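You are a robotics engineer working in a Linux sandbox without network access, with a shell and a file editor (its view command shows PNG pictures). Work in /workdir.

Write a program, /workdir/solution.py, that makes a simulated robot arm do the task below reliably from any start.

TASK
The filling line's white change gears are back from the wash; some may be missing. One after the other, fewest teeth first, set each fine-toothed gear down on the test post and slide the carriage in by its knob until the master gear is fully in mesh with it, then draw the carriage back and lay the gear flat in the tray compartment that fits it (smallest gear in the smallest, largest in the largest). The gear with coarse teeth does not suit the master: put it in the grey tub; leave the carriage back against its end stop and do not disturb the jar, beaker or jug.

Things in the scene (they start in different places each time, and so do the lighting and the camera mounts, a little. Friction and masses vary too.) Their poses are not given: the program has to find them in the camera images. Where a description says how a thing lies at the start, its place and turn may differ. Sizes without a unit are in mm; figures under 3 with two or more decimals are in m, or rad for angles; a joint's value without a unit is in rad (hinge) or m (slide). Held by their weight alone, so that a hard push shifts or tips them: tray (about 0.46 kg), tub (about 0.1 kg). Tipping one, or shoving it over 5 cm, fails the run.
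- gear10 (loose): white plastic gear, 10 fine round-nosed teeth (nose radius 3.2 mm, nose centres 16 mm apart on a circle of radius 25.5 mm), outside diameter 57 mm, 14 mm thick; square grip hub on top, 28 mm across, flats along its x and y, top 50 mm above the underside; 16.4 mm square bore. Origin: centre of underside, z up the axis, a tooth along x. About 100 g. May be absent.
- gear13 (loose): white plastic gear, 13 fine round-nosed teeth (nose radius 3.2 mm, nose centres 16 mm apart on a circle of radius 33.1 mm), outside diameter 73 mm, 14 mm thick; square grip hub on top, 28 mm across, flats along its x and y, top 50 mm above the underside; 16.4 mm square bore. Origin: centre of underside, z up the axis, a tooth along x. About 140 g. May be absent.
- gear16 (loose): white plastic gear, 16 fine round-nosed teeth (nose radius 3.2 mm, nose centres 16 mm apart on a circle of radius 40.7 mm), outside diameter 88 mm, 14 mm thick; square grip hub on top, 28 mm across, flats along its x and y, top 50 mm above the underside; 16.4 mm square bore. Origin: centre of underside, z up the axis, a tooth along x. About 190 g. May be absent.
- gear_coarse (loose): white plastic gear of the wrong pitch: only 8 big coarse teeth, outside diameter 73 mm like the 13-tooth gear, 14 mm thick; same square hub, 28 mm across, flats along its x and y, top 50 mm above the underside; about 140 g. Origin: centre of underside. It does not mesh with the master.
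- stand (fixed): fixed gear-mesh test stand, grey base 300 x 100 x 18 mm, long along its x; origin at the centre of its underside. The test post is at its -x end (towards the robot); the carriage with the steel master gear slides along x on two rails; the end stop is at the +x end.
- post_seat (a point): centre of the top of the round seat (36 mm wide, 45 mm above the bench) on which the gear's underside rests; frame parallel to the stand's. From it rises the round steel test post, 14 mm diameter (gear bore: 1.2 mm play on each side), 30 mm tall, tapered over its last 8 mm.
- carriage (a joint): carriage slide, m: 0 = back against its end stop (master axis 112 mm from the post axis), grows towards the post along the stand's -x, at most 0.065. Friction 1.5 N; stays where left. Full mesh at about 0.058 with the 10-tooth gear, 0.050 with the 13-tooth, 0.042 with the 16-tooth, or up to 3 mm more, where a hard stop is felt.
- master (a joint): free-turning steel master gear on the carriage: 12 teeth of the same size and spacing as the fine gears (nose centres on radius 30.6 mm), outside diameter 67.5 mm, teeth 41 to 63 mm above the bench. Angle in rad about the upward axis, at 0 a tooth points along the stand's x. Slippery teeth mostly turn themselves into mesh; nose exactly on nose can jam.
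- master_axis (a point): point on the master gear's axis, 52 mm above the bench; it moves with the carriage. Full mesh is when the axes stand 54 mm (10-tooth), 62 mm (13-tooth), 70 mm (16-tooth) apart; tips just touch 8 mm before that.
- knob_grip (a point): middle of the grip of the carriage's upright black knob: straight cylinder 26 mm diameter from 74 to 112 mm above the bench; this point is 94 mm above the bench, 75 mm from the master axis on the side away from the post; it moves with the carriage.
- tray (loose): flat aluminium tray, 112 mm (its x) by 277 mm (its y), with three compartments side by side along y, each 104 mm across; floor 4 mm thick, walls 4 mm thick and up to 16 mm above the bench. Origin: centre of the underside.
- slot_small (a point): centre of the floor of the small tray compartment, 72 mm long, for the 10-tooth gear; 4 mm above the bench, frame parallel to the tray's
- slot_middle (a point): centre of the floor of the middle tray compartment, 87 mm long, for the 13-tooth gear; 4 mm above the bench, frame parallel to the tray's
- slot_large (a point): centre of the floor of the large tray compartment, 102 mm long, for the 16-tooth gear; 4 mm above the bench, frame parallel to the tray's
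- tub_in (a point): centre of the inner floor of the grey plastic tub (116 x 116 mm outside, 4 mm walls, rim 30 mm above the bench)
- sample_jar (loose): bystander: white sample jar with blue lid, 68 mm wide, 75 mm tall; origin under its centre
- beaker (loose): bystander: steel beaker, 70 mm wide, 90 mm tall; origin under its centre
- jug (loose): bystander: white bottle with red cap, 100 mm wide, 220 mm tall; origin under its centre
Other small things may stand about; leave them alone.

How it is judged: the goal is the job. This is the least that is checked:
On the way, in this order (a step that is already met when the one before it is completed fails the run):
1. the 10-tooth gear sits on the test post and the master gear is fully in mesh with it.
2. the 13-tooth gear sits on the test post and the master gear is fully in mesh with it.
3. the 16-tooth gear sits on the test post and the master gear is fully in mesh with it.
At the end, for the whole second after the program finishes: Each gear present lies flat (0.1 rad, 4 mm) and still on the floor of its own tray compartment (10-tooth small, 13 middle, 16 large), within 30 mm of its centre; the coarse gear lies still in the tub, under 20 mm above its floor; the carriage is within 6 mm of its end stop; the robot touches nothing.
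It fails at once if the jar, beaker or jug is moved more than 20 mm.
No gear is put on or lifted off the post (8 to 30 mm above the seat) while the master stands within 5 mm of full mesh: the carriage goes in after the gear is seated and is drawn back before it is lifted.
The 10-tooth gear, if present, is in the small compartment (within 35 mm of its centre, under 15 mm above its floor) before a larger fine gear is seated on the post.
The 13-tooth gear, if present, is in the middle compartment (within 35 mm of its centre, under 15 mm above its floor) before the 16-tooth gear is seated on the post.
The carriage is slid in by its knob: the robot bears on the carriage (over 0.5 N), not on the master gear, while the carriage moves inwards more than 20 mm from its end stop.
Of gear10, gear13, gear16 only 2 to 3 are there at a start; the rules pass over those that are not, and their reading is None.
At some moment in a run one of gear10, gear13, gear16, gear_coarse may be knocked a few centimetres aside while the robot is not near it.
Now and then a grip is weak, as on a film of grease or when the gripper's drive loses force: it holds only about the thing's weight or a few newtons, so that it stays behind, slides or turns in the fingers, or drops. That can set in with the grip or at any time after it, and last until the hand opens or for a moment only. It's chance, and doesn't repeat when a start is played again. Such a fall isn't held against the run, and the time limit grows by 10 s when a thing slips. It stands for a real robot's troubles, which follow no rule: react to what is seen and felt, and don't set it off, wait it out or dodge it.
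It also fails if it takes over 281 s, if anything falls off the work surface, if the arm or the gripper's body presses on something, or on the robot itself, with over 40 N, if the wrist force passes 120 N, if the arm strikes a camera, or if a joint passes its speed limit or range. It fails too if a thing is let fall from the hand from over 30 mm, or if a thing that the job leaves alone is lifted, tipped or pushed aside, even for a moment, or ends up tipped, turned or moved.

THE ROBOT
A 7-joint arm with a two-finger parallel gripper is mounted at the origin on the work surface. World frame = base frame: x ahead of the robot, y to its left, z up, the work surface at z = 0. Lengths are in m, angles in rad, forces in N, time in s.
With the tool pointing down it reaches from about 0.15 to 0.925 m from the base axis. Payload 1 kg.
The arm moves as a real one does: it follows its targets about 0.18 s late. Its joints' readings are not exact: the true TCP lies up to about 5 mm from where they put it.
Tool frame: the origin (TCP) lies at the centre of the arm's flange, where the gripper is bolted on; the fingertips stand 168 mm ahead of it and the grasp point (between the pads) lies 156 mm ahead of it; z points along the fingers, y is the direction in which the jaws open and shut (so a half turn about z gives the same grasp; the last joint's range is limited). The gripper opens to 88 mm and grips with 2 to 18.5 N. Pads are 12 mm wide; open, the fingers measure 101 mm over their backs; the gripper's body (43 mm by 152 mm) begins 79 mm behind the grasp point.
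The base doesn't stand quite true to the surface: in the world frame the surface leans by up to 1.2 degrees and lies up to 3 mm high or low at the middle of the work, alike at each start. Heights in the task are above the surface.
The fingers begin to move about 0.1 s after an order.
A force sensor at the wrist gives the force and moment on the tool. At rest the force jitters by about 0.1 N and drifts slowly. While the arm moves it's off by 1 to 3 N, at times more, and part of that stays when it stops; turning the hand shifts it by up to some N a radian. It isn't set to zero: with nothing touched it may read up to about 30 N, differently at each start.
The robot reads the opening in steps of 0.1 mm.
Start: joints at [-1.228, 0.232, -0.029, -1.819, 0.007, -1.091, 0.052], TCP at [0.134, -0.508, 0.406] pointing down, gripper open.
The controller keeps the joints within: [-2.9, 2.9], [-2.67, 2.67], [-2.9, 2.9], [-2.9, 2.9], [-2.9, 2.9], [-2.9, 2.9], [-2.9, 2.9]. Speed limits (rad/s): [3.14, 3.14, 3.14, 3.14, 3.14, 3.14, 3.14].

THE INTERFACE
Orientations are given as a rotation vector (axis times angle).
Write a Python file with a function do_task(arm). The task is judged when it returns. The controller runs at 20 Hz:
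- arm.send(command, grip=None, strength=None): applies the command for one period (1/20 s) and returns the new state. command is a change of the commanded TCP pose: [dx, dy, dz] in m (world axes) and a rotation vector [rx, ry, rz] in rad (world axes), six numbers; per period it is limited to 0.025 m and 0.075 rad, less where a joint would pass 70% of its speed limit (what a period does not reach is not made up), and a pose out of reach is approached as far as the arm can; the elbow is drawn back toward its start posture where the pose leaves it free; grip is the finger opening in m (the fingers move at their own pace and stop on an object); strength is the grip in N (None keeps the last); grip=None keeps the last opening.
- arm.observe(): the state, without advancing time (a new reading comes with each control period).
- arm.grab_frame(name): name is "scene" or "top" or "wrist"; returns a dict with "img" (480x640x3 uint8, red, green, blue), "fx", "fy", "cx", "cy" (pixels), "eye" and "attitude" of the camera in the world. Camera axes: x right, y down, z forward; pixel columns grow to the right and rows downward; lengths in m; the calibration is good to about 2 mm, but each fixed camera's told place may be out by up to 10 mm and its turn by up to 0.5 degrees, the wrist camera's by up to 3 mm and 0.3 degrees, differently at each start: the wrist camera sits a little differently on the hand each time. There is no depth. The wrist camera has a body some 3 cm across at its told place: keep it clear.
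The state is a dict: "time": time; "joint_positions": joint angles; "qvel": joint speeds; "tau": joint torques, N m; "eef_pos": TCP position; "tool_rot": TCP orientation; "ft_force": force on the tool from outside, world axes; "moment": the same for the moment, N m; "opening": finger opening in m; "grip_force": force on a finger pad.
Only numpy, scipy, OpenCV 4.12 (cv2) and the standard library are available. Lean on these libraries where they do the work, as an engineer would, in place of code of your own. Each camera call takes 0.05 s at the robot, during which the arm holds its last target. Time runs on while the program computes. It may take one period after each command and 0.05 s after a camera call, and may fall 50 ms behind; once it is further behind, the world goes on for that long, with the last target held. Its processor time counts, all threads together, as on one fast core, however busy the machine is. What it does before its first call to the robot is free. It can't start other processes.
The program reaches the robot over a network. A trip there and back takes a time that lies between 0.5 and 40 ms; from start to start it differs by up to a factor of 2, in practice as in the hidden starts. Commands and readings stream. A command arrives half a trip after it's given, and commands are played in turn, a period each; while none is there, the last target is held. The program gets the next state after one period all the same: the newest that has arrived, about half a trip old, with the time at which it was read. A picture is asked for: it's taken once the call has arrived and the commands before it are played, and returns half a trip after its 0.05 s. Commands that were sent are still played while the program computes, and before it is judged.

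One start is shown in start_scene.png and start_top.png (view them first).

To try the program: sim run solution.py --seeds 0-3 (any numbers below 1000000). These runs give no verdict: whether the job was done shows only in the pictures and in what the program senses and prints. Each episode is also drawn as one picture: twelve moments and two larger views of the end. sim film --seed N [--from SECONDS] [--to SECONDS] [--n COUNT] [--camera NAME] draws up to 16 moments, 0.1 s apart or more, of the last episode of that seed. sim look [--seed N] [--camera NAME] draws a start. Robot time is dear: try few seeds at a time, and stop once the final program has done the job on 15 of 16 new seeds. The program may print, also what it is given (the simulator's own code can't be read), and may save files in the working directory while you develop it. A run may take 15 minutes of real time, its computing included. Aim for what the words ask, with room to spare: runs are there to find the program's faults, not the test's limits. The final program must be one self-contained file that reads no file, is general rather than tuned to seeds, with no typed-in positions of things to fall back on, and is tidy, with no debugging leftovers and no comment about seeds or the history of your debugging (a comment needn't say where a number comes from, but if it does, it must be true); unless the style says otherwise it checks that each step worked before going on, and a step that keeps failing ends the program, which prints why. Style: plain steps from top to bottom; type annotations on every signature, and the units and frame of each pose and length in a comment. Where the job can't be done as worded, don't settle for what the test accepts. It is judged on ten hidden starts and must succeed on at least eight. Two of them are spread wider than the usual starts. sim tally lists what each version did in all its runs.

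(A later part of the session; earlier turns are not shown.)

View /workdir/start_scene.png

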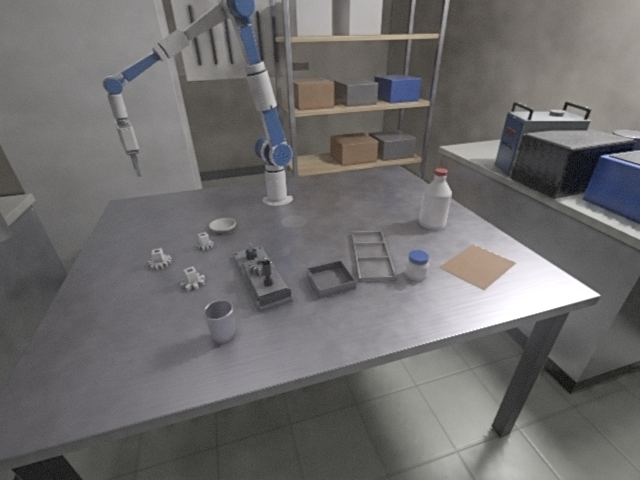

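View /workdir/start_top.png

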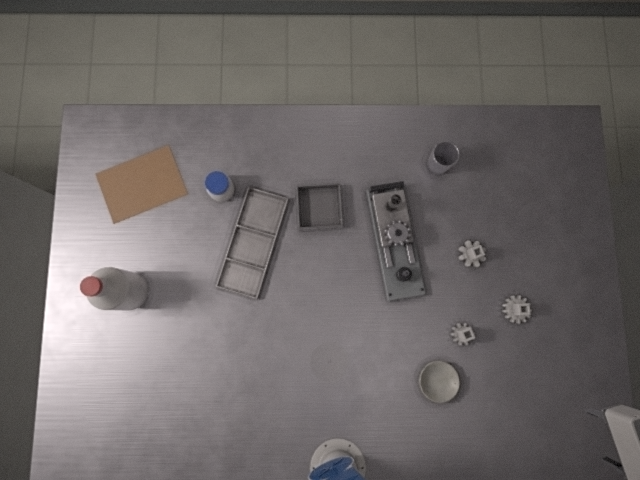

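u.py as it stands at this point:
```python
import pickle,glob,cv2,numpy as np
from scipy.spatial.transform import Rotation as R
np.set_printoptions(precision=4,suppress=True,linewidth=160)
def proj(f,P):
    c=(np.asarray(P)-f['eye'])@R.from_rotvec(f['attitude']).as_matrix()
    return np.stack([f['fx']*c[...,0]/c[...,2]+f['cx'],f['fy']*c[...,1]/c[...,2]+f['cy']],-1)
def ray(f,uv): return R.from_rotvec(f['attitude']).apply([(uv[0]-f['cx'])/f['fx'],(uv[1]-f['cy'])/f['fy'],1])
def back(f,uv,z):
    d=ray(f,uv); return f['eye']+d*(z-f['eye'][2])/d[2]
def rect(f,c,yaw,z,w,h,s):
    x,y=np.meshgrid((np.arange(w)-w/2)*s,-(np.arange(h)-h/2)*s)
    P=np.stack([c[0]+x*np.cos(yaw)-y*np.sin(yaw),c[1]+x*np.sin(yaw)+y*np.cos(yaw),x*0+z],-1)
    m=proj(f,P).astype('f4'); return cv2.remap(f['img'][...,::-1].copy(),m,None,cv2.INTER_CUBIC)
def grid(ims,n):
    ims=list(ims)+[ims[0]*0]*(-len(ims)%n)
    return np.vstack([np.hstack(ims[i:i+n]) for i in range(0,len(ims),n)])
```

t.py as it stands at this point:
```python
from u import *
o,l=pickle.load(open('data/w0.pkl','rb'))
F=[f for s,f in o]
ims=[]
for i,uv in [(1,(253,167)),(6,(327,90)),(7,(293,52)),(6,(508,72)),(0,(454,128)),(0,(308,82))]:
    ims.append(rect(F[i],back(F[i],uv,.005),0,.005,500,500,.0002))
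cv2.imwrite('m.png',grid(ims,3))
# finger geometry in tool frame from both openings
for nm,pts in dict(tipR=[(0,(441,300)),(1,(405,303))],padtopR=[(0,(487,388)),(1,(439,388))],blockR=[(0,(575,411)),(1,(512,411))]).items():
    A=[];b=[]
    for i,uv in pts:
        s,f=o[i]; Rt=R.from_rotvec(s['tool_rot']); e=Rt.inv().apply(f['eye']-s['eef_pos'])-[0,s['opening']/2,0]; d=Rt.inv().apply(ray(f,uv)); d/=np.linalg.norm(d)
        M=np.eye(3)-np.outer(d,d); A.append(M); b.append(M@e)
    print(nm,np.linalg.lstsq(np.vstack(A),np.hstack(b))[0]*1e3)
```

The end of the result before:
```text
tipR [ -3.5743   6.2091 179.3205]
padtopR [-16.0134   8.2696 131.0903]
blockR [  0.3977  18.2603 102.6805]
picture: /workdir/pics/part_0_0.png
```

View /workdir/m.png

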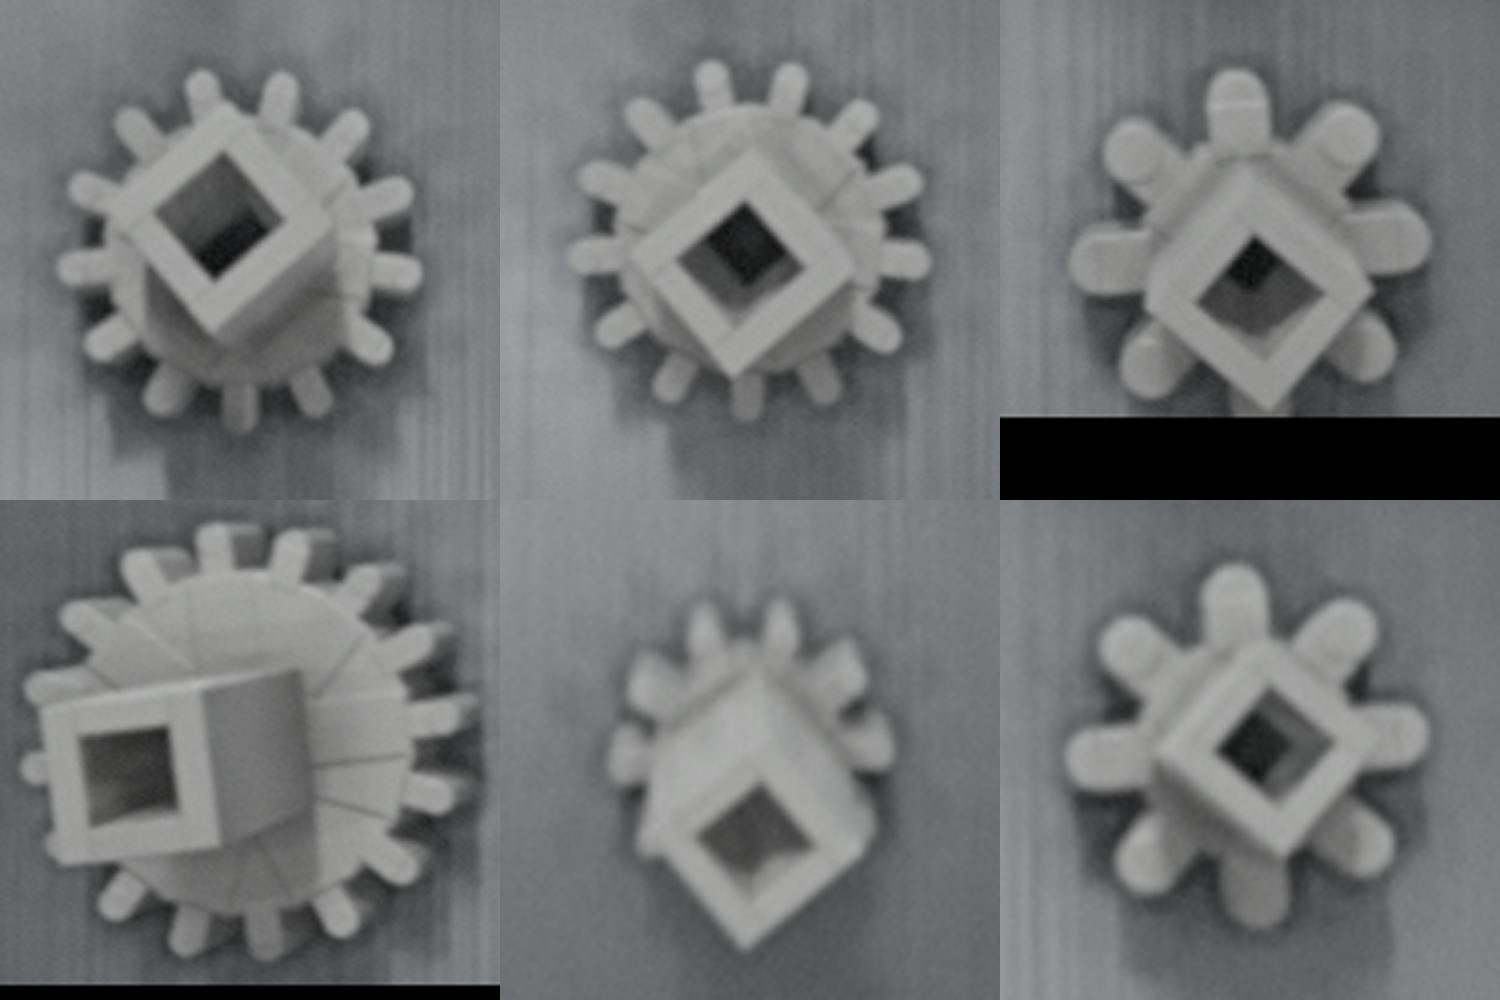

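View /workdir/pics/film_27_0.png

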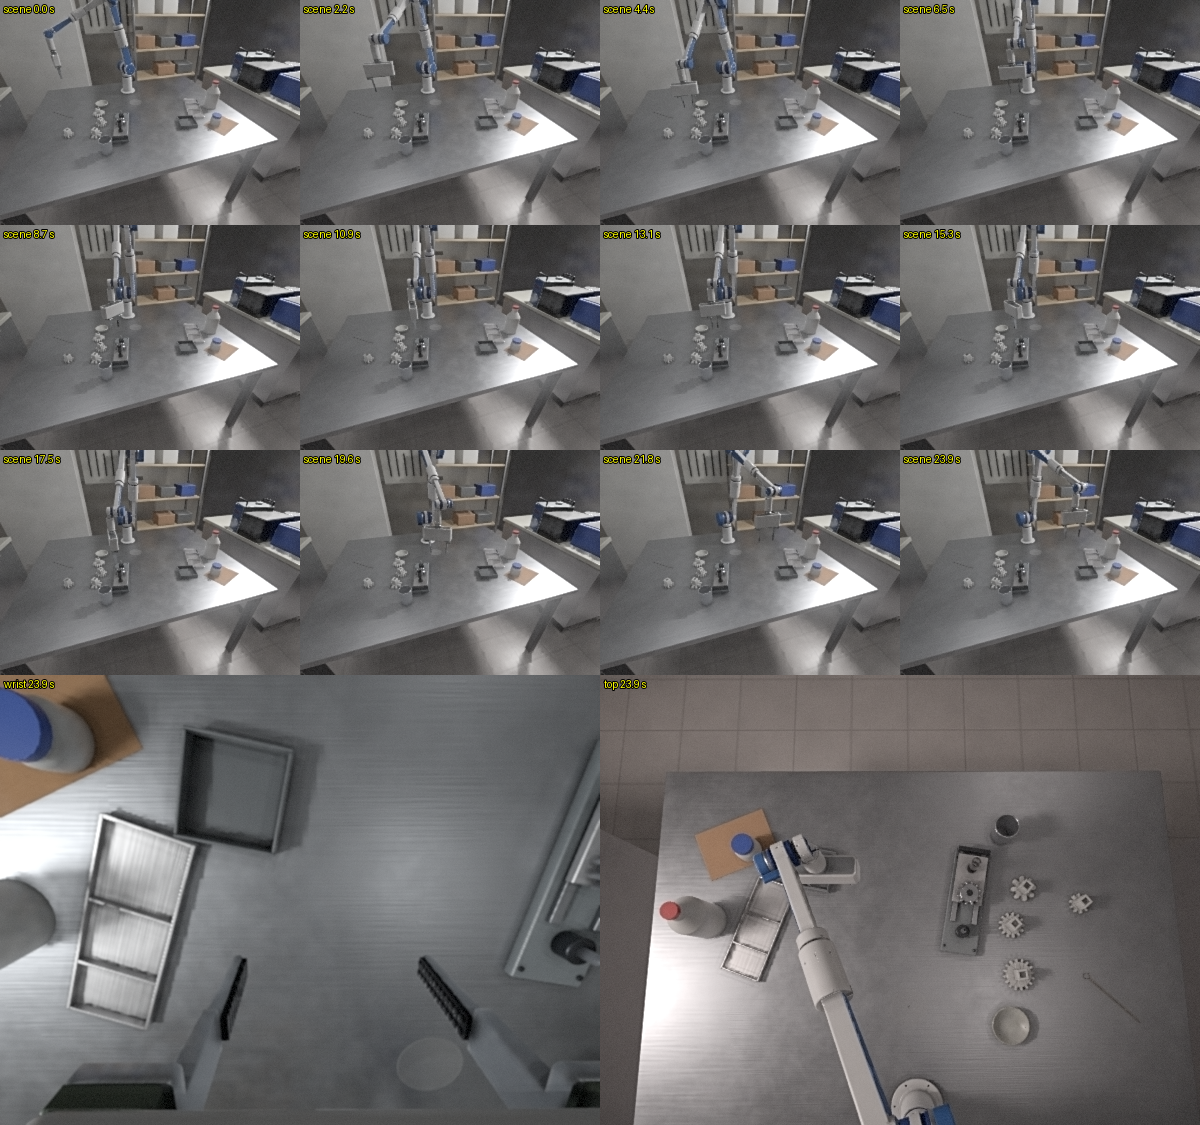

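```bash
cd /workdir; cat > p1.py <<'E'
"""Mesh-test the fine change gears on the stand, sort them into the tray, bin the coarse gear.

Units are m, rad, N and s. Unless a comment says otherwise, positions are in the bench frame: the
world frame, leaned and raised so that z = 0 is the bench as measured under the test stand.
A pose is the array [x, y, z, tilt about x, tilt about y, yaw] in that frame.
"""
from __future__ import annotations

from dataclasses import dataclass, field
from typing import Any, Callable, Iterable, Sequence

import cv2
import numpy as np
from scipy.optimize import least_squares
from scipy.spatial.transform import Rotation

Array = np.ndarray
cv2.setNumThreads(1)

# Gears, m in the gear's frame. Tooth count -> (radius of the nose centres, nose radius, root radius).
GEARS = {10: (0.0255, 0.0032, 0.0195), 13: (0.0331, 0.0032, 0.0271),
         16: (0.0407, 0.0032, 0.0347), 8: (0.0303, 0.0060, 0.0200)}
COARSE = 8
DISC_TOP, HUB_TOP, HUB_WIDTH, BORE_WIDTH = 0.014, 0.050, 0.028, 0.0164

# Stand, m in the stand's axes with the origin on the bench under the post.
SEAT_TOP, POST_TOP = 0.045, 0.075
MASTER_X, MASTER_TOP = 0.112, 0.063  # x with the carriage at its end stop
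KNOB_X, KNOB_TOP, KNOB_WIDTH = 0.187, 0.112, 0.026
MASTER_TEETH, MASTER_RADIUS = 12, 0.0306
FULL_MESH = {10: 0.058, 13: 0.050, 16: 0.042}  # carriage travel

# Tray and tub, m in their own frames. Tooth count -> (centre along y, length) of its compartment.
SLOTS = {10: (-0.0985, 0.072), 13: (-0.015, 0.087), 16: (0.0835, 0.102)}
FLOOR_TOP, TRAY_TOP, TUB_TOP = 0.004, 0.016, 0.030

# Hand, m in the tool frame.
GRASP_POINT, FINGERTIP = 0.156, 0.168


# ---------------------------------------------------------------- geometry

def wrap(angle: Any, period: float = 2 * np.pi) -> Any:
    """The angle (rad) brought into +-period/2."""
    return (angle + period / 2) % period - period / 2


def heading(angle: Any) -> Array:
    """Horizontal unit vector(s) at the angle (rad) from x."""
    return np.stack([np.cos(angle), np.sin(angle), np.zeros_like(angle)], -1)


def upright(place: Sequence[float], yaw: float = 0.0, z: float = 0.0) -> Array:
    """The untilted pose over the place (m)."""
    return np.array([place[0], place[1], z, 0.0, 0.0, yaw])


def axes(pose: Array) -> Array:
    """Rotation matrix of a pose, or one for each of several."""
    tilt = Rotation.from_rotvec(pose[..., 3:6] * [1, 1, 0])
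    return (tilt * Rotation.from_rotvec(pose[..., 3:6] * [0, 0, 1])).as_matrix()


def on(pose: Array, local: Any) -> Array:
    """Points (m) of the posed thing's own frame, in the bench frame."""
    return np.asarray(local) @ axes(pose).T + pose[:3]


def within(pose: Array, points: Array) -> Array:
    """Points (m) of the bench frame, in the posed thing's own frame."""
    return (points - pose[:3]) @ axes(pose)


def gap(a: Sequence[float], b: Sequence[float]) -> float:
    """Horizontal distance (m)."""
    return float(np.hypot(a[0] - b[0], a[1] - b[1]))


# ---------------------------------------------------------------- edge models

@dataclass
class Edges:
    """Points along the top edges of a thing's walls (m, in the thing's own frame)."""
    points: Array
    normals: Array  # horizontal, pointing off the top face
    foot: Array  # z of the wall's lower edge, NaN where that is not used
    shade: Array  # +1: the top face is usually brighter than what is next to it, -1: darker, 0: unknown
    slides: Array  # 1 for points that move with the carriage
    hides: Callable[[Array], Array] | None = None  # which of some points lie inside the thing

    def __add__(self, other: Edges) -> Edges:
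        names = ("points", "normals", "foot", "shade", "slides")
        return Edges(*(np.concatenate([getattr(self, n), getattr(other, n)]) for n in names))

    def take(self, keep: Any) -> Edges:
        return Edges(self.points[keep], self.normals[keep], self.foot[keep], self.shade[keep],
                     self.slides[keep], self.hides)

    def seen_from(self, eye: Array) -> Edges:
        """The upper and lower edges in sight of the eye (m, in the thing's own frame)."""
        facing = np.sum((eye - self.points) * self.normals, 1) > 0
        lower = self.take(facing & np.isfinite(self.foot))
        lower.points[:, 2] = lower.foot
        edges = self + lower
        if self.hides is None:
            return edges
        rays = eye - edges.points
        rays /= np.linalg.norm(rays, axis=1, keepdims=True)
        path = edges.points + 0.0003 * edges.normals + np.arange(0.003, 0.065, 0.004)[:, None, None] * rays
        return edges.take(~self.hides(path).any(0))

    def at(self, pose: Array) -> Array:
        """The points in the bench frame; a seventh number in the pose is the carriage's travel."""
        travel = pose[6] if len(pose) > 6 else 0.0
        return on(pose, self.points - np.outer(self.slides, [travel, 0, 0]))


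def trace(corners: Any, z: float, step: float, foot: float = np.nan, shade: int = 0, slides: int = 0) -> Edges:
    """Edge along a line of xy corners (m) at height z, with the top face on its left."""
    corners = np.asarray(corners, float)
    sides = np.diff(corners, axis=0)
    lengths = np.linalg.norm(sides, axis=1)
    ends = np.r_[0, np.cumsum(lengths)]
    count = max(2, round(ends[-1] / step))
    along = (np.arange(count) + 0.5) * ends[-1] / count
    side = np.searchsorted(ends, along) - 1
    direction = sides[side] / lengths[side, None]
    xy = corners[side] + direction * (along - ends[side])[:, None]
    ones = np.ones(count)
    return Edges(np.c_[xy, z * ones], np.c_[direction[:, 1], -direction[:, 0], 0 * ones],
                 foot * ones, shade * ones, slides * ones)


def box(x: float, y: float, width: float, length: float) -> Array:
    """Corners (m) of a rectangle centred at x, y, anticlockwise."""
    return np.array([[1, 1], [-1, 1], [-1, -1], [1, -1], [1, 1]]) * [width / 2, length / 2] + [x, y]


def ring(x: float, y: float, radius: float) -> Array:
    """Corners (m) of a circle centred at x, y, anticlockwise."""
    return radius * heading(np.linspace(0, 2 * np.pi, 61))[:, :2] + [x, y]


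def toothed(teeth: int, circle: float, nose: float, root: float) -> Array:
    """Corners (m) of a gear's outline with a tooth along x, anticlockwise."""
    base = np.sqrt(root ** 2 - nose ** 2)
    tip = nose * heading(np.linspace(-np.pi / 2, np.pi / 2, 9))[:, :2] + [circle, 0]
    tooth = np.vstack([[base, -nose], tip, [base, nose]]) @ [1, 1j]
    outline = np.outer(np.exp(2j * np.pi * np.arange(teeth) / teeth), tooth).ravel()
    outline = np.r_[outline, outline[0]]
    return np.c_[outline.real, outline.imag]


def gear_edges(teeth: int) -> Edges:
    """Teeth, hub and bore of a gear."""
    circle, nose, root = GEARS[teeth]

    def inside(points: Array) -> Array:
        x, y, z = np.moveaxis(points, -1, 0)
        radius, angle = np.hypot(x, y), wrap(np.arctan2(y, x), 2 * np.pi / teeth)
        to_tooth = np.hypot(np.maximum(radius * np.cos(angle) - circle, 0), radius * np.sin(angle))
        disc = ((radius < root) | (to_tooth < nose)) & (z < DISC_TOP)
        return (z > 0) & (disc | (np.maximum(abs(x), abs(y)) < HUB_WIDTH / 2) & (z < HUB_TOP))

    edges = (trace(toothed(teeth, circle, nose, root), DISC_TOP, 0.002, foot=0.0, shade=1)
             + trace(box(0, 0, HUB_WIDTH, HUB_WIDTH), HUB_TOP, 0.002, shade=1)
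             + trace(box(0, 0, BORE_WIDTH, BORE_WIDTH)[::-1], HUB_TOP, 0.001, shade=1))
    edges.hides = inside
    return edges


def stand_edges() -> Edges:
    """Base, screws, seat, rails, carriage plate, master gear's body and cap, and knob."""
    edges = (trace([[0.2, 0.0495], [-0.0595, 0.0495], [-0.0595, -0.0495], [0.2, -0.0495]], 0.0175, 0.008)
             + trace(ring(0, 0, 0.018), SEAT_TOP, 0.003, shade=-1)
             + trace([[0.087, 0.041], [0.087, 0.028]], 0.038, 0.003, shade=1, slides=1)
             + trace([[0.087, -0.028], [0.087, -0.041]], 0.038, 0.003, shade=1, slides=1)
             + trace([[0.09, -0.041], [0.228, -0.041], [0.228, 0.041], [0.09, 0.041]], 0.038, 0.005,
                     shade=1, slides=1)
             + trace(ring(MASTER_X, 0, 0.009), 0.066, 0.0015, shade=-1, slides=1)
             + trace(ring(KNOB_X, 0, KNOB_WIDTH / 2), KNOB_TOP, 0.003, shade=-1, slides=1))
    for side in (-1, 1):
        y = side * 0.030
        edges += trace([[0.07, y + 0.007], [0.025, y + 0.007], [0.025, y - 0.007], [0.07, y - 0.007]],
                       0.028, 0.003, shade=1)
        edges += trace(ring(-0.045, side * 0.042, 0.004), 0.020, 0.002, shade=-1)
    return edges


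def tray_edges() -> Edges:
    """Rim and compartments of the tray."""
    edges = trace(box(0, 0, 0.112, 0.277), TRAY_TOP, 0.006, foot=0.0)
    for y, length in SLOTS.values():
        edges += trace(box(0, y, 0.104, length)[::-1], TRAY_TOP, 0.006, foot=FLOOR_TOP)
    return edges


GEAR_EDGES = {teeth: gear_edges(teeth) for teeth in GEARS}
STAND_EDGES = stand_edges()
TRAY_EDGES = tray_edges()
TUB_EDGES = (trace(box(0, 0, 0.116, 0.116), TUB_TOP, 0.004, foot=0.0)
             + trace(box(0, 0, 0.108, 0.108)[::-1], TUB_TOP, 0.004, foot=FLOOR_TOP))
MASTER_EDGES = trace(toothed(MASTER_TEETH, MASTER_RADIUS, 0.0032, 0.0246), MASTER_TOP, 0.001)
BEAKER_EDGES = trace(ring(0, 0, 0.034), 0.090, 0.003) + trace(ring(0, 0, 0.031), 0.090, 0.003)


# ---------------------------------------------------------------- vision

def sample(image: Array, pixels: Array) -> Array:
    """The image at an array of pixel positions; zero outside it."""
    flat = pixels.reshape(-1, pixels.shape[-2], 2).astype(np.float32)
    return cv2.remap(image, flat, None, cv2.INTER_LINEAR).reshape(pixels.shape[:-1] + image.shape[2:])


def slopes(grey: Array) -> Array:
    """Brightness gradient in grey levels per pixel, as two channels."""
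    smooth = cv2.GaussianBlur(grey, (0, 0), 0.7)
    return np.dstack([cv2.Sobel(smooth, cv2.CV_32F, 1, 0), cv2.Sobel(smooth, cv2.CV_32F, 0, 1)]) / 8


@dataclass
class View:
    """A picture with its camera's place (m) and axes in the bench frame."""
    colour: Array
    focal: Array  # px
    centre: Array  # px
    eye: Array
    turn: Array
    free: Array = field(default_factory=lambda: np.ones((480, 640), np.float32))  # 0 behind the hand

    def __post_init__(self) -> None:
        self.grey = self.colour.mean(2, dtype=np.float32)
        self.slope = slopes(self.grey) * self.free[..., None]

    def project(self, points: Array, mount: Array | None = None) -> Array:
        """Pixels of points (m); mount shifts (m) and turns (rad) the camera in its own frame."""
        local = (points - self.eye) @ self.turn
        if mount is not None:
            local = (local - mount[:3]) @ Rotation.from_rotvec(mount[3:]).as_matrix()
        return local[..., :2] / local[..., 2:] * self.focal + self.centre

    def sight(self, pixel: Sequence[float], z: float) -> Array:
        """The point (m) at height z that is seen at the pixel."""
        ray = self.turn @ np.r_[(pixel - self.centre) / self.focal, 1]
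        return self.eye + ray * (z - self.eye[2]) / ray[2]

    def plan(self, centre: Sequence[float], reach: Sequence[float], z: float, step: float) -> tuple[Array, Array]:
        """A grid (m; columns along x, rows along y) on the plane at height z, and its pixels."""
        x, y = (c + step * np.arange(-round(r / step), round(r / step) + 1) for c, r in zip(centre, reach))
        grid = np.dstack([*np.meshgrid(x, y), np.full((len(y), len(x)), z)])
        return grid, self.project(grid)


def image_normals(view: View, points: Array, normals: Array, up: Array) -> Array:
    """Unit normals in the picture of edges with these points (m), normals and up axis."""
    along = view.project(points + 1e-4 * np.cross(up, normals)) - view.project(points)
    return along[..., ::-1] * [-1, 1] / np.linalg.norm(along, axis=-1, keepdims=True)


def contrast(rise: Array, shade: Array) -> Array:
    """Strength of edges from their outward gradient; the unexpected way round counts less."""
    return abs(rise) * np.where(rise * shade > 0, 0.5, 1.0)


def agreement(view: View, edges: Edges, poses: Array) -> Array:
    """For each of some neighbouring poses, how well (0 to 1) the edges lie on those of the picture."""
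    seen = edges.seen_from(within(poses.mean(0), view.eye))
    turns = axes(poses).transpose(0, 2, 1)
    points = seen.points @ turns + poses[:, None, :3]
    if poses.shape[1] > 6:
        points -= seen.slides[:, None] * poses[:, None, 6:7] * turns[:, None, 0]
    pixels = view.project(points)
    slope = sample(view.slope, pixels)
    rise = np.sum(slope * image_normals(view, points, seen.normals @ turns, turns[:, None, 2]), -1)
    size = np.linalg.norm(slope, axis=-1) + 1e-6
    fit = contrast(rise, seen.shade) / (size + 2.0) * (rise / size) ** 4
    return fit.sum(1) / np.maximum(sample(view.free, pixels).sum(1), 0.5 * len(seen.points))


def scan(view: View, edges: Edges, centre: Sequence[float], reach: Sequence[float], yaws: Iterable[float],
         step: float, avoid: Callable[[Array], Array] | None = None) -> Array:
    """Best pose on the bench within reach (m) of the centre, by correlating edge directions."""
    z = float(np.median(edges.points[:, 2]))
    half = int(np.linalg.norm(edges.points[:, :2], axis=1).max() / step) + 6
    grid, pixels = view.plan(centre, np.add(reach, half * step), z, step)
    slope = slopes(sample(view.grey, pixels)) @ np.array([1, 1j], np.complex64)
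    valid = cv2.erode(sample(view.free, pixels), np.ones((7, 7)))
    doubled = valid * slope ** 2 / (abs(slope) ** 2 + 16)
    directions = np.dstack([doubled.real, doubled.imag]).astype(np.float32)
    places = grid[half:-half, half:-half]
    allowed = None if avoid is None else np.uint8(~avoid(places))
    best, best_score = upright(centre), -np.inf
    for yaw in yaws:
        pose = upright(centre, yaw)
        points = edges.at(pose)
        points = view.eye + (points - view.eye) * ((z - view.eye[2]) / (points[:, 2:] - view.eye[2]))
        cells = np.clip(np.rint((points[:, :2] - pose[:2]) / step).astype(int) + half, 0, 2 * half)
        angle = np.arctan2(edges.normals[:, 1], edges.normals[:, 0]) + yaw
        template = np.zeros((2 * half + 1, 2 * half + 1, 2), np.float32)
        np.add.at(template, (cells[:, 1], cells[:, 0]), heading(2 * angle)[:, :2])
        _, score, _, (column, row) = cv2.minMaxLoc(cv2.matchTemplate(directions, template, cv2.TM_CCORR), allowed)
        if score > best_score:
            best, best_score = upright(places[row, column], yaw), score
    return best


def edge_targets(view: View, edges: Edges, pose: Array, mount: Array | None, reach: float) -> tuple:
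    """The edges in sight, with the nearest picture edge (px) within reach, its normal and weight."""
    seen = edges.seen_from(within(pose, view.eye))
    points, turn = seen.at(pose), axes(pose)
    pixels = view.project(points, mount)
    normals = image_normals(view, points, seen.normals @ turn.T, turn[:, 2])
    offsets = np.arange(-reach, reach + 0.01, 0.25)
    slope = sample(view.slope, pixels[:, None] + offsets[:, None] * normals[:, None])
    rise = np.sum(slope * normals[:, None], -1)
    strength = contrast(rise, seen.shade[:, None]) * rise ** 2 / (np.sum(slope ** 2, -1) + 1e-6)
    strength = cv2.GaussianBlur(strength, (7, 1), 1.5)
    peaks = np.zeros_like(strength)
    peaks[:, 1:-1] = (strength[:, 1:-1] > strength[:, :-2]) & (strength[:, 1:-1] >= strength[:, 2:])
    peaks *= strength
    pick = np.argmax(peaks * np.exp(-(offsets / reach) ** 2), 1)
    peak = peaks[np.arange(len(pick)), pick]
    return seen, pixels + offsets[pick, None] * normals, normals, peak / (peak + 4.0)


def refine(views: Sequence[View], edges: Edges, guess: Array, spread: Sequence[float],
           reaches: Sequence[float] = (4, 2.5, 1.5), with_mount: bool = False) -> Array:
    """Pose that lays the edges on those of the pictures, within about the spread of the guess.

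    With with_mount, the last six numbers of the guess and the result correct the camera's mount.
    """
    def split(x: Array) -> tuple[Array, Array | None]:
        return (x[:-6], x[-6:]) if with_mount else (x, None)

    def misfit(x: Array) -> Array:
        pose, mount = split(x)
        errors = np.concatenate([weight * np.sum((view.project(seen.at(pose), mount) - pixels) * normals, 1)
                                 for view, (seen, pixels, normals, weight) in zip(views, targets)])
        scale = reach / 4
        return np.r_[scale * np.arcsinh(errors / scale), (x - guess) / spread]

    x = guess
    for reach in reaches:
        targets = [edge_targets(view, edges, *split(x), reach) for view in views]
        x = least_squares(misfit, x, x_scale=spread, max_nfev=5).x
    return x


def tooth_rings(view: View, centre: Sequence[float], reach: Sequence[float], step: float,
                z: float = 0.0) -> list[tuple[float, int, Array]]:
    """Likely gears lying at height z within reach (m) of the centre, best first: (score, teeth, place)."""
    half = round(0.048 / step)
    grid, pixels = view.plan(centre, np.add(reach, half * step), z + 0.010, step)
    level = np.log(sample(view.grey, pixels) + 10)
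    detail = (level - cv2.GaussianBlur(level, (0, 0), 0.006 / step))
    detail *= cv2.erode(sample(view.free, pixels), np.ones((half // 2, half // 2)))
    x, y = np.meshgrid(*[np.arange(-half, half + 1) * step] * 2)
    scores = []
    for teeth, (circle, nose, root) in GEARS.items():
        band = np.exp(-((np.hypot(x, y) - (circle + nose + root) / 2 - 0.0005) / (0.45 * (circle + nose - root))) ** 2)
        band /= band.sum()
        angle = teeth * np.arctan2(y, x)
        wave = np.hypot(cv2.filter2D(detail, -1, band * np.cos(angle)), cv2.filter2D(detail, -1, band * np.sin(angle)))
        scores.append(wave / np.sqrt(cv2.filter2D(detail ** 2, -1, band) + 0.03 ** 2))
    scores, grid = np.array(scores)[:, half:-half, half:-half], grid[half:-half, half:-half]
    found = []
    while scores.max() > 0.25 and len(found) < 10:
        kind, row, column = np.unravel_index(scores.argmax(), scores.shape)
        found.append((float(scores.max()), list(GEARS)[kind], grid[row, column] - [0, 0, 0.010]))
        scores[:, np.linalg.norm(grid - grid[row, column], axis=2) < 0.05] = 0
    return found
E
cat > v.py <<'E'
from u import *
import importlib,os,time
S=importlib.import_module(os.environ.get('M','p1'))
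def mk(f,dz=-.009,img=None):
    return S.View(f['img'] if img is None else img,np.array([f['fx'],f['fy']]),np.array([f['cx'],f['cy']]),f['eye']-[0,0,dz],R.from_rotvec(f['attitude']).as_matrix())
def canvas(v,k): return cv2.resize(np.uint8(v.colour[...,::-1]),None,fx=k,fy=k,interpolation=cv2.INTER_CUBIC)
def draw(im,v,e,pose,k,mount=None,col=(0,0,255)):
    for p in v.project(e.seen_from(S.within(pose,v.eye)).at(pose),mount): cv2.circle(im,tuple(np.int32(np.rint((p+.5)*k-.5))),1 if k>2 else 0,col,-1)
def top(k):
    s,fr=pickle.load(open(f'data/top_{k:03d}.pkl','rb'))
    return mk(fr['top'],0,(fr['top']['img'].astype('f4')+fr['top2']['img'])/2)
E
cat > t.py <<'E'
from v import *
ims=[]
for k in range(24):
    v=top(k); t=time.process_time(); im=canvas(v,1.5); o=[]
    C,RE=(.5,0),(.32,.6)
    for e,ys in [(S.STAND_EDGES,np.radians(np.arange(-60,61,3))),(S.TRAY_EDGES,np.radians(np.arange(0,360,3))),(S.TUB_EDGES,np.radians(np.arange(0,90,5))),(S.BEAKER_EDGES,[0])]:
        p=S.scan(v,e,C,RE,ys,.003); p=S.scan(v,e,p,(.012,.012),p[5]+np.radians(np.arange(-3,3.1,1)),.002); draw(im,v,e,p,1.5); o.append((p[[0,1,5]].round(2).tolist(),S.agreement(v,e,p[None])[0].round(2).item()))
    g=S.tooth_rings(v,C,RE,.002)
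    print(k,o,[(round(s,2),n) for s,n,p in g[:7]],round(time.process_time()-t,2))
    for s,n,p in g[:7]: cv2.putText(im,f'{n}:{s:.2f}',tuple(np.int32(v.project(p)*1.5)),0,.45,(0,255,0))
    ims.append(im[170:560,180:830])
cv2.imwrite('m.png',grid(ims[:12],3));cv2.imwrite('m2.png',grid(ims[12:],3))
E
python3 t.py
```

View /workdir/m.png

```text
0 [([0.46, -0.12, -0.19], 0.6), ([0.48, 0.44, 4.36], 0.6), ([0.65, 0.29, 1.38], 0.62), ([0.75, -0.25, -0.03], 0.71)] [(0.56, 16), (0.54, 13), (0.46, 8), (0.4, 10), (0.37, 10), (0.37, 10), (0.36, 13)] 3.15
1 [([0.5, -0.06, 0.16], 0.6), ([0.48, 0.44, 4.28], 0.69), ([0.64, 0.12, 0.02], 0.71), ([0.75, -0.22, 0.05], 0.72)] [(0.56, 13), (0.51, 8), (0.45, 10), (0.41, 13), (0.37, 10), (0.35, 8), (0.34, 10)] 2.46
2 [([0.46, -0.01, -0.14], 0.62), ([0.43, 0.35, 4.17], 0.66), ([0.6, 0.2, 1.41], 0.62), ([0.79, -0.22, -0.05], 0.73)] [(0.62, 16), (0.58, 13), (0.51, 8), (0.38, 10), (0.38, 10), (0.35, 10), (0.34, 10)] 2.37
3 [([0.48, -0.04, 0.03], 0.53), ([0.57, 0.33, 4.21], 0.67), ([0.68, 0.13, 0.02], 0.7), ([0.76, -0.24, 0.03], 0.7)] [(0.57, 16), (0.51, 8), (0.41, 10), (0.41, 13), (0.33, 8), (0.32, 10), (0.32, 10)] 2.42
4 [([0.48, 0.01, -0.16], 0.6), ([0.43, 0.34, 4.19], 0.63), ([0.66, 0.19, -0.02], 0.61), ([0.74, -0.25, -0.05], 0.71)] [(0.61, 16), (0.54, 13), (0.51, 8), (0.44, 10), (0.41, 13), (0.36, 10), (0.33, 10)] 2.43
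5 [([0.43, -0.05, -0.09], 0.62), ([0.47, 0.3, 4.15], 0.56), ([0.65, 0.18, 1.47], 0.67), ([0.67, 0.34, -0.05], 0.66)] [(0.56, 16), (0.52, 8), (0.49, 13), (0.4, 10), (0.39, 10), (0.33, 8), (0.33, 10)] 3.18
6 [([0.45, -0.08, -0.05], 0.56), ([0.52, 0.25, 4.26], 0.7), ([0.68, 0.08, 0.14], 0.6), ([0.77, -0.21, -0.05], 0.69)] [(0.59, 16), (0.52, 8), (0.5, 13), (0.4, 10), (0.4, 13), (0.34, 10), (0.34, 10)] 2.82
7 [([0.52, -0.09, -0.09], 0.55), ([0.43, 0.31, 4.4], 0.71), ([0.65, 0.2, 1.48], 0.63), ([0.76, -0.28, -0.03], 0.69)] [(0.52, 13), (0.49, 8), (0.41, 10), (0.41, 10), (0.35, 10), (0.33, 10), (0.33, 10)] 2.26
8 [([0.52, -0.04, 0.09], 0.52), ([0.46, 0.24, 4.38], 0.67), ([0.67, 0.12, 1.48], 0.68), ([0.75, -0.29, -0.03], 0.73)] [(0.6, 16), (0.54, 13), (0.52, 8), (0.39, 10), (0.36, 10), (0.36, 10), (0.34, 10)] 2.16
9 [([0.51, -0.06, 0.09], 0.66), ([0.5, 0.36, 4.42], 0.64), ([0.66, 0.2, 1.38], 0.63), ([0.7, 0.34, 0.05], 0.72)] [(0.57, 16), (0.54, 13), (0.53, 8), (0.39, 13), (0.36, 10), (0.34, 8), (0.33, 8)] 2.21
10 [([0.52, -0.03, -0.02], 0.57), ([0.43, 0.34, 4.15], 0.64), ([0.61, 0.19, -0.02], 0.59), ([0.75, -0.25, -0.03], 0.74)] [(0.58, 16), (0.51, 8), (0.46, 10), (0.4, 13), (0.33, 8), (0.32, 10), (0.31, 10)] 2.37
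11 [([0.51, -0.11, -0.16], 0.5), ([0.54, 0.32, 4.19], 0.57), ([0.54, 0.12, 0.0], 0.66), ([0.7, -0.29, 0.02], 0.73)] [(0.6, 16), (0.53, 13), (0.46, 10), (0.43, 10), (0.42, 8), (0.34, 10), (0.34, 10)] 2.77
12 [([0.49, -0.01, -0.12], 0.55), ([0.49, 0.29, 4.17], 0.66), ([0.69, 0.13, 0.02], 0.69), ([0.74, 0.37, 0.03], 0.68)] [(0.6, 16), (0.59, 13), (0.46, 8), (0.42, 10), (0.39, 10), (0.34, 10), (0.34, 8)] 3.07
13 [([0.45, 0.06, -0.07], 0.51), ([0.46, 0.29, 4.15], 0.61), ([0.68, 0.17, 0.12], 0.57), ([0.7, 0.33, 0.05], 0.72)] [(0.6, 16), (0.46, 13), (0.45, 8), (0.4, 10), (0.39, 10), (0.33, 10), (0.31, 8)] 2.67
14 [([0.46, -0.05, 0.14], 0.62), ([0.43, 0.32, 4.36], 0.61), ([0.61, 0.17, 1.41], 0.61), ([0.74, 0.34, -0.05], 0.73)] [(0.6, 16), (0.52, 13), (0.48, 10), (0.45, 8), (0.39, 13), (0.33, 10), (0.32, 8)] 2.02
15 [([0.47, 0.03, -0.03], 0.58), ([0.46, 0.41, 4.29], 0.64), ([0.64, 0.27, 0.02], 0.6), ([0.76, 0.32, 0.03], 0.71)] [(0.58, 16), (0.52, 13), (0.5, 8), (0.41, 13), (0.34, 10), (0.34, 10), (0.33, 8)] 2.1
16 [([0.47, -0.01, 0.05], 0.58), ([0.37, 0.3, 4.29], 0.66), ([0.58, 0.14, -0.03], 0.66), ([0.69, 0.31, 0.02], 0.74)] [(0.5, 13), (0.46, 8), (0.4, 10), (0.36, 10), (0.34, 10), (0.34, 8), (0.34, 10)] 2.19
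17 [([0.48, -0.18, -0.03], 0.53), ([0.44, 0.26, 4.33], 0.69), ([0.52, 0.23, 1.19], 0.64), ([0.77, -0.26, 0.05], 0.66)] [(0.62, 16), (0.53, 13), (0.47, 8), (0.37, 10), (0.34, 10), (0.34, 10), (0.34, 10)] 2.2
18 [([0.51, 0.02, -0.16], 0.58), ([0.47, 0.37, 4.31], 0.66), ([0.63, 0.21, 0.12], 0.64), ([0.71, 0.32, 0.05], 0.73)] [(0.59, 13), (0.48, 8), (0.4, 13), (0.39, 10), (0.37, 10), (0.36, 10), (0.35, 10)] 2.46
19 [([0.53, 0.02, -0.16], 0.57), ([0.48, 0.33, 4.31], 0.64), ([0.56, 0.29, 1.19], 0.67), ([0.74, -0.26, 0.05], 0.7)] [(0.59, 16), (0.56, 13), (0.47, 8), (0.41, 10), (0.31, 8), (0.31, 8), (0.3, 10)] 2.78
20 [([0.48, -0.17, 0.02], 0.65), ([0.39, 0.3, 4.45], 0.66), ([0.59, 0.17, 1.48], 0.67), ([0.71, -0.28, -0.03], 0.72)] [(0.52, 13), (0.51, 8), (0.45, 10), (0.39, 13), (0.35, 10), (0.32, 10), (0.31, 10)] 3.0
21 [([0.53, -0.06, -0.16], 0.55), ([0.57, 0.39, 4.17], 0.57), ([0.64, 0.34, 1.03], 0.59), ([0.75, -0.24, 0.05], 0.7)] [(0.56, 16), (0.49, 8), (0.4, 13), (0.39, 10), (0.33, 8), (0.31, 10), (0.31, 10)] 2.56
22 [([0.43, -0.06, 0.03], 0.57), ([0.43, 0.28, 4.4], 0.69), ([0.6, 0.12, 1.4], 0.66), ([0.76, -0.24, -0.05], 0.69)] [(0.58, 16), (0.48, 13), (0.48, 10), (0.42, 8), (0.39, 13), (0.37, 10), (0.36, 10)] 2.88
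23 [([0.4, 0.08, -0.16], 0.59), ([0.45, 0.26, 4.21], 0.65), ([0.68, 0.2, 1.48], 0.62), ([0.77, -0.27, -0.03], 0.68)] [(0.6, 16), (0.59, 13), (0.5, 8), (0.46, 10), (0.39, 10), (0.35, 10), (0.33, 8)] 3.25
```

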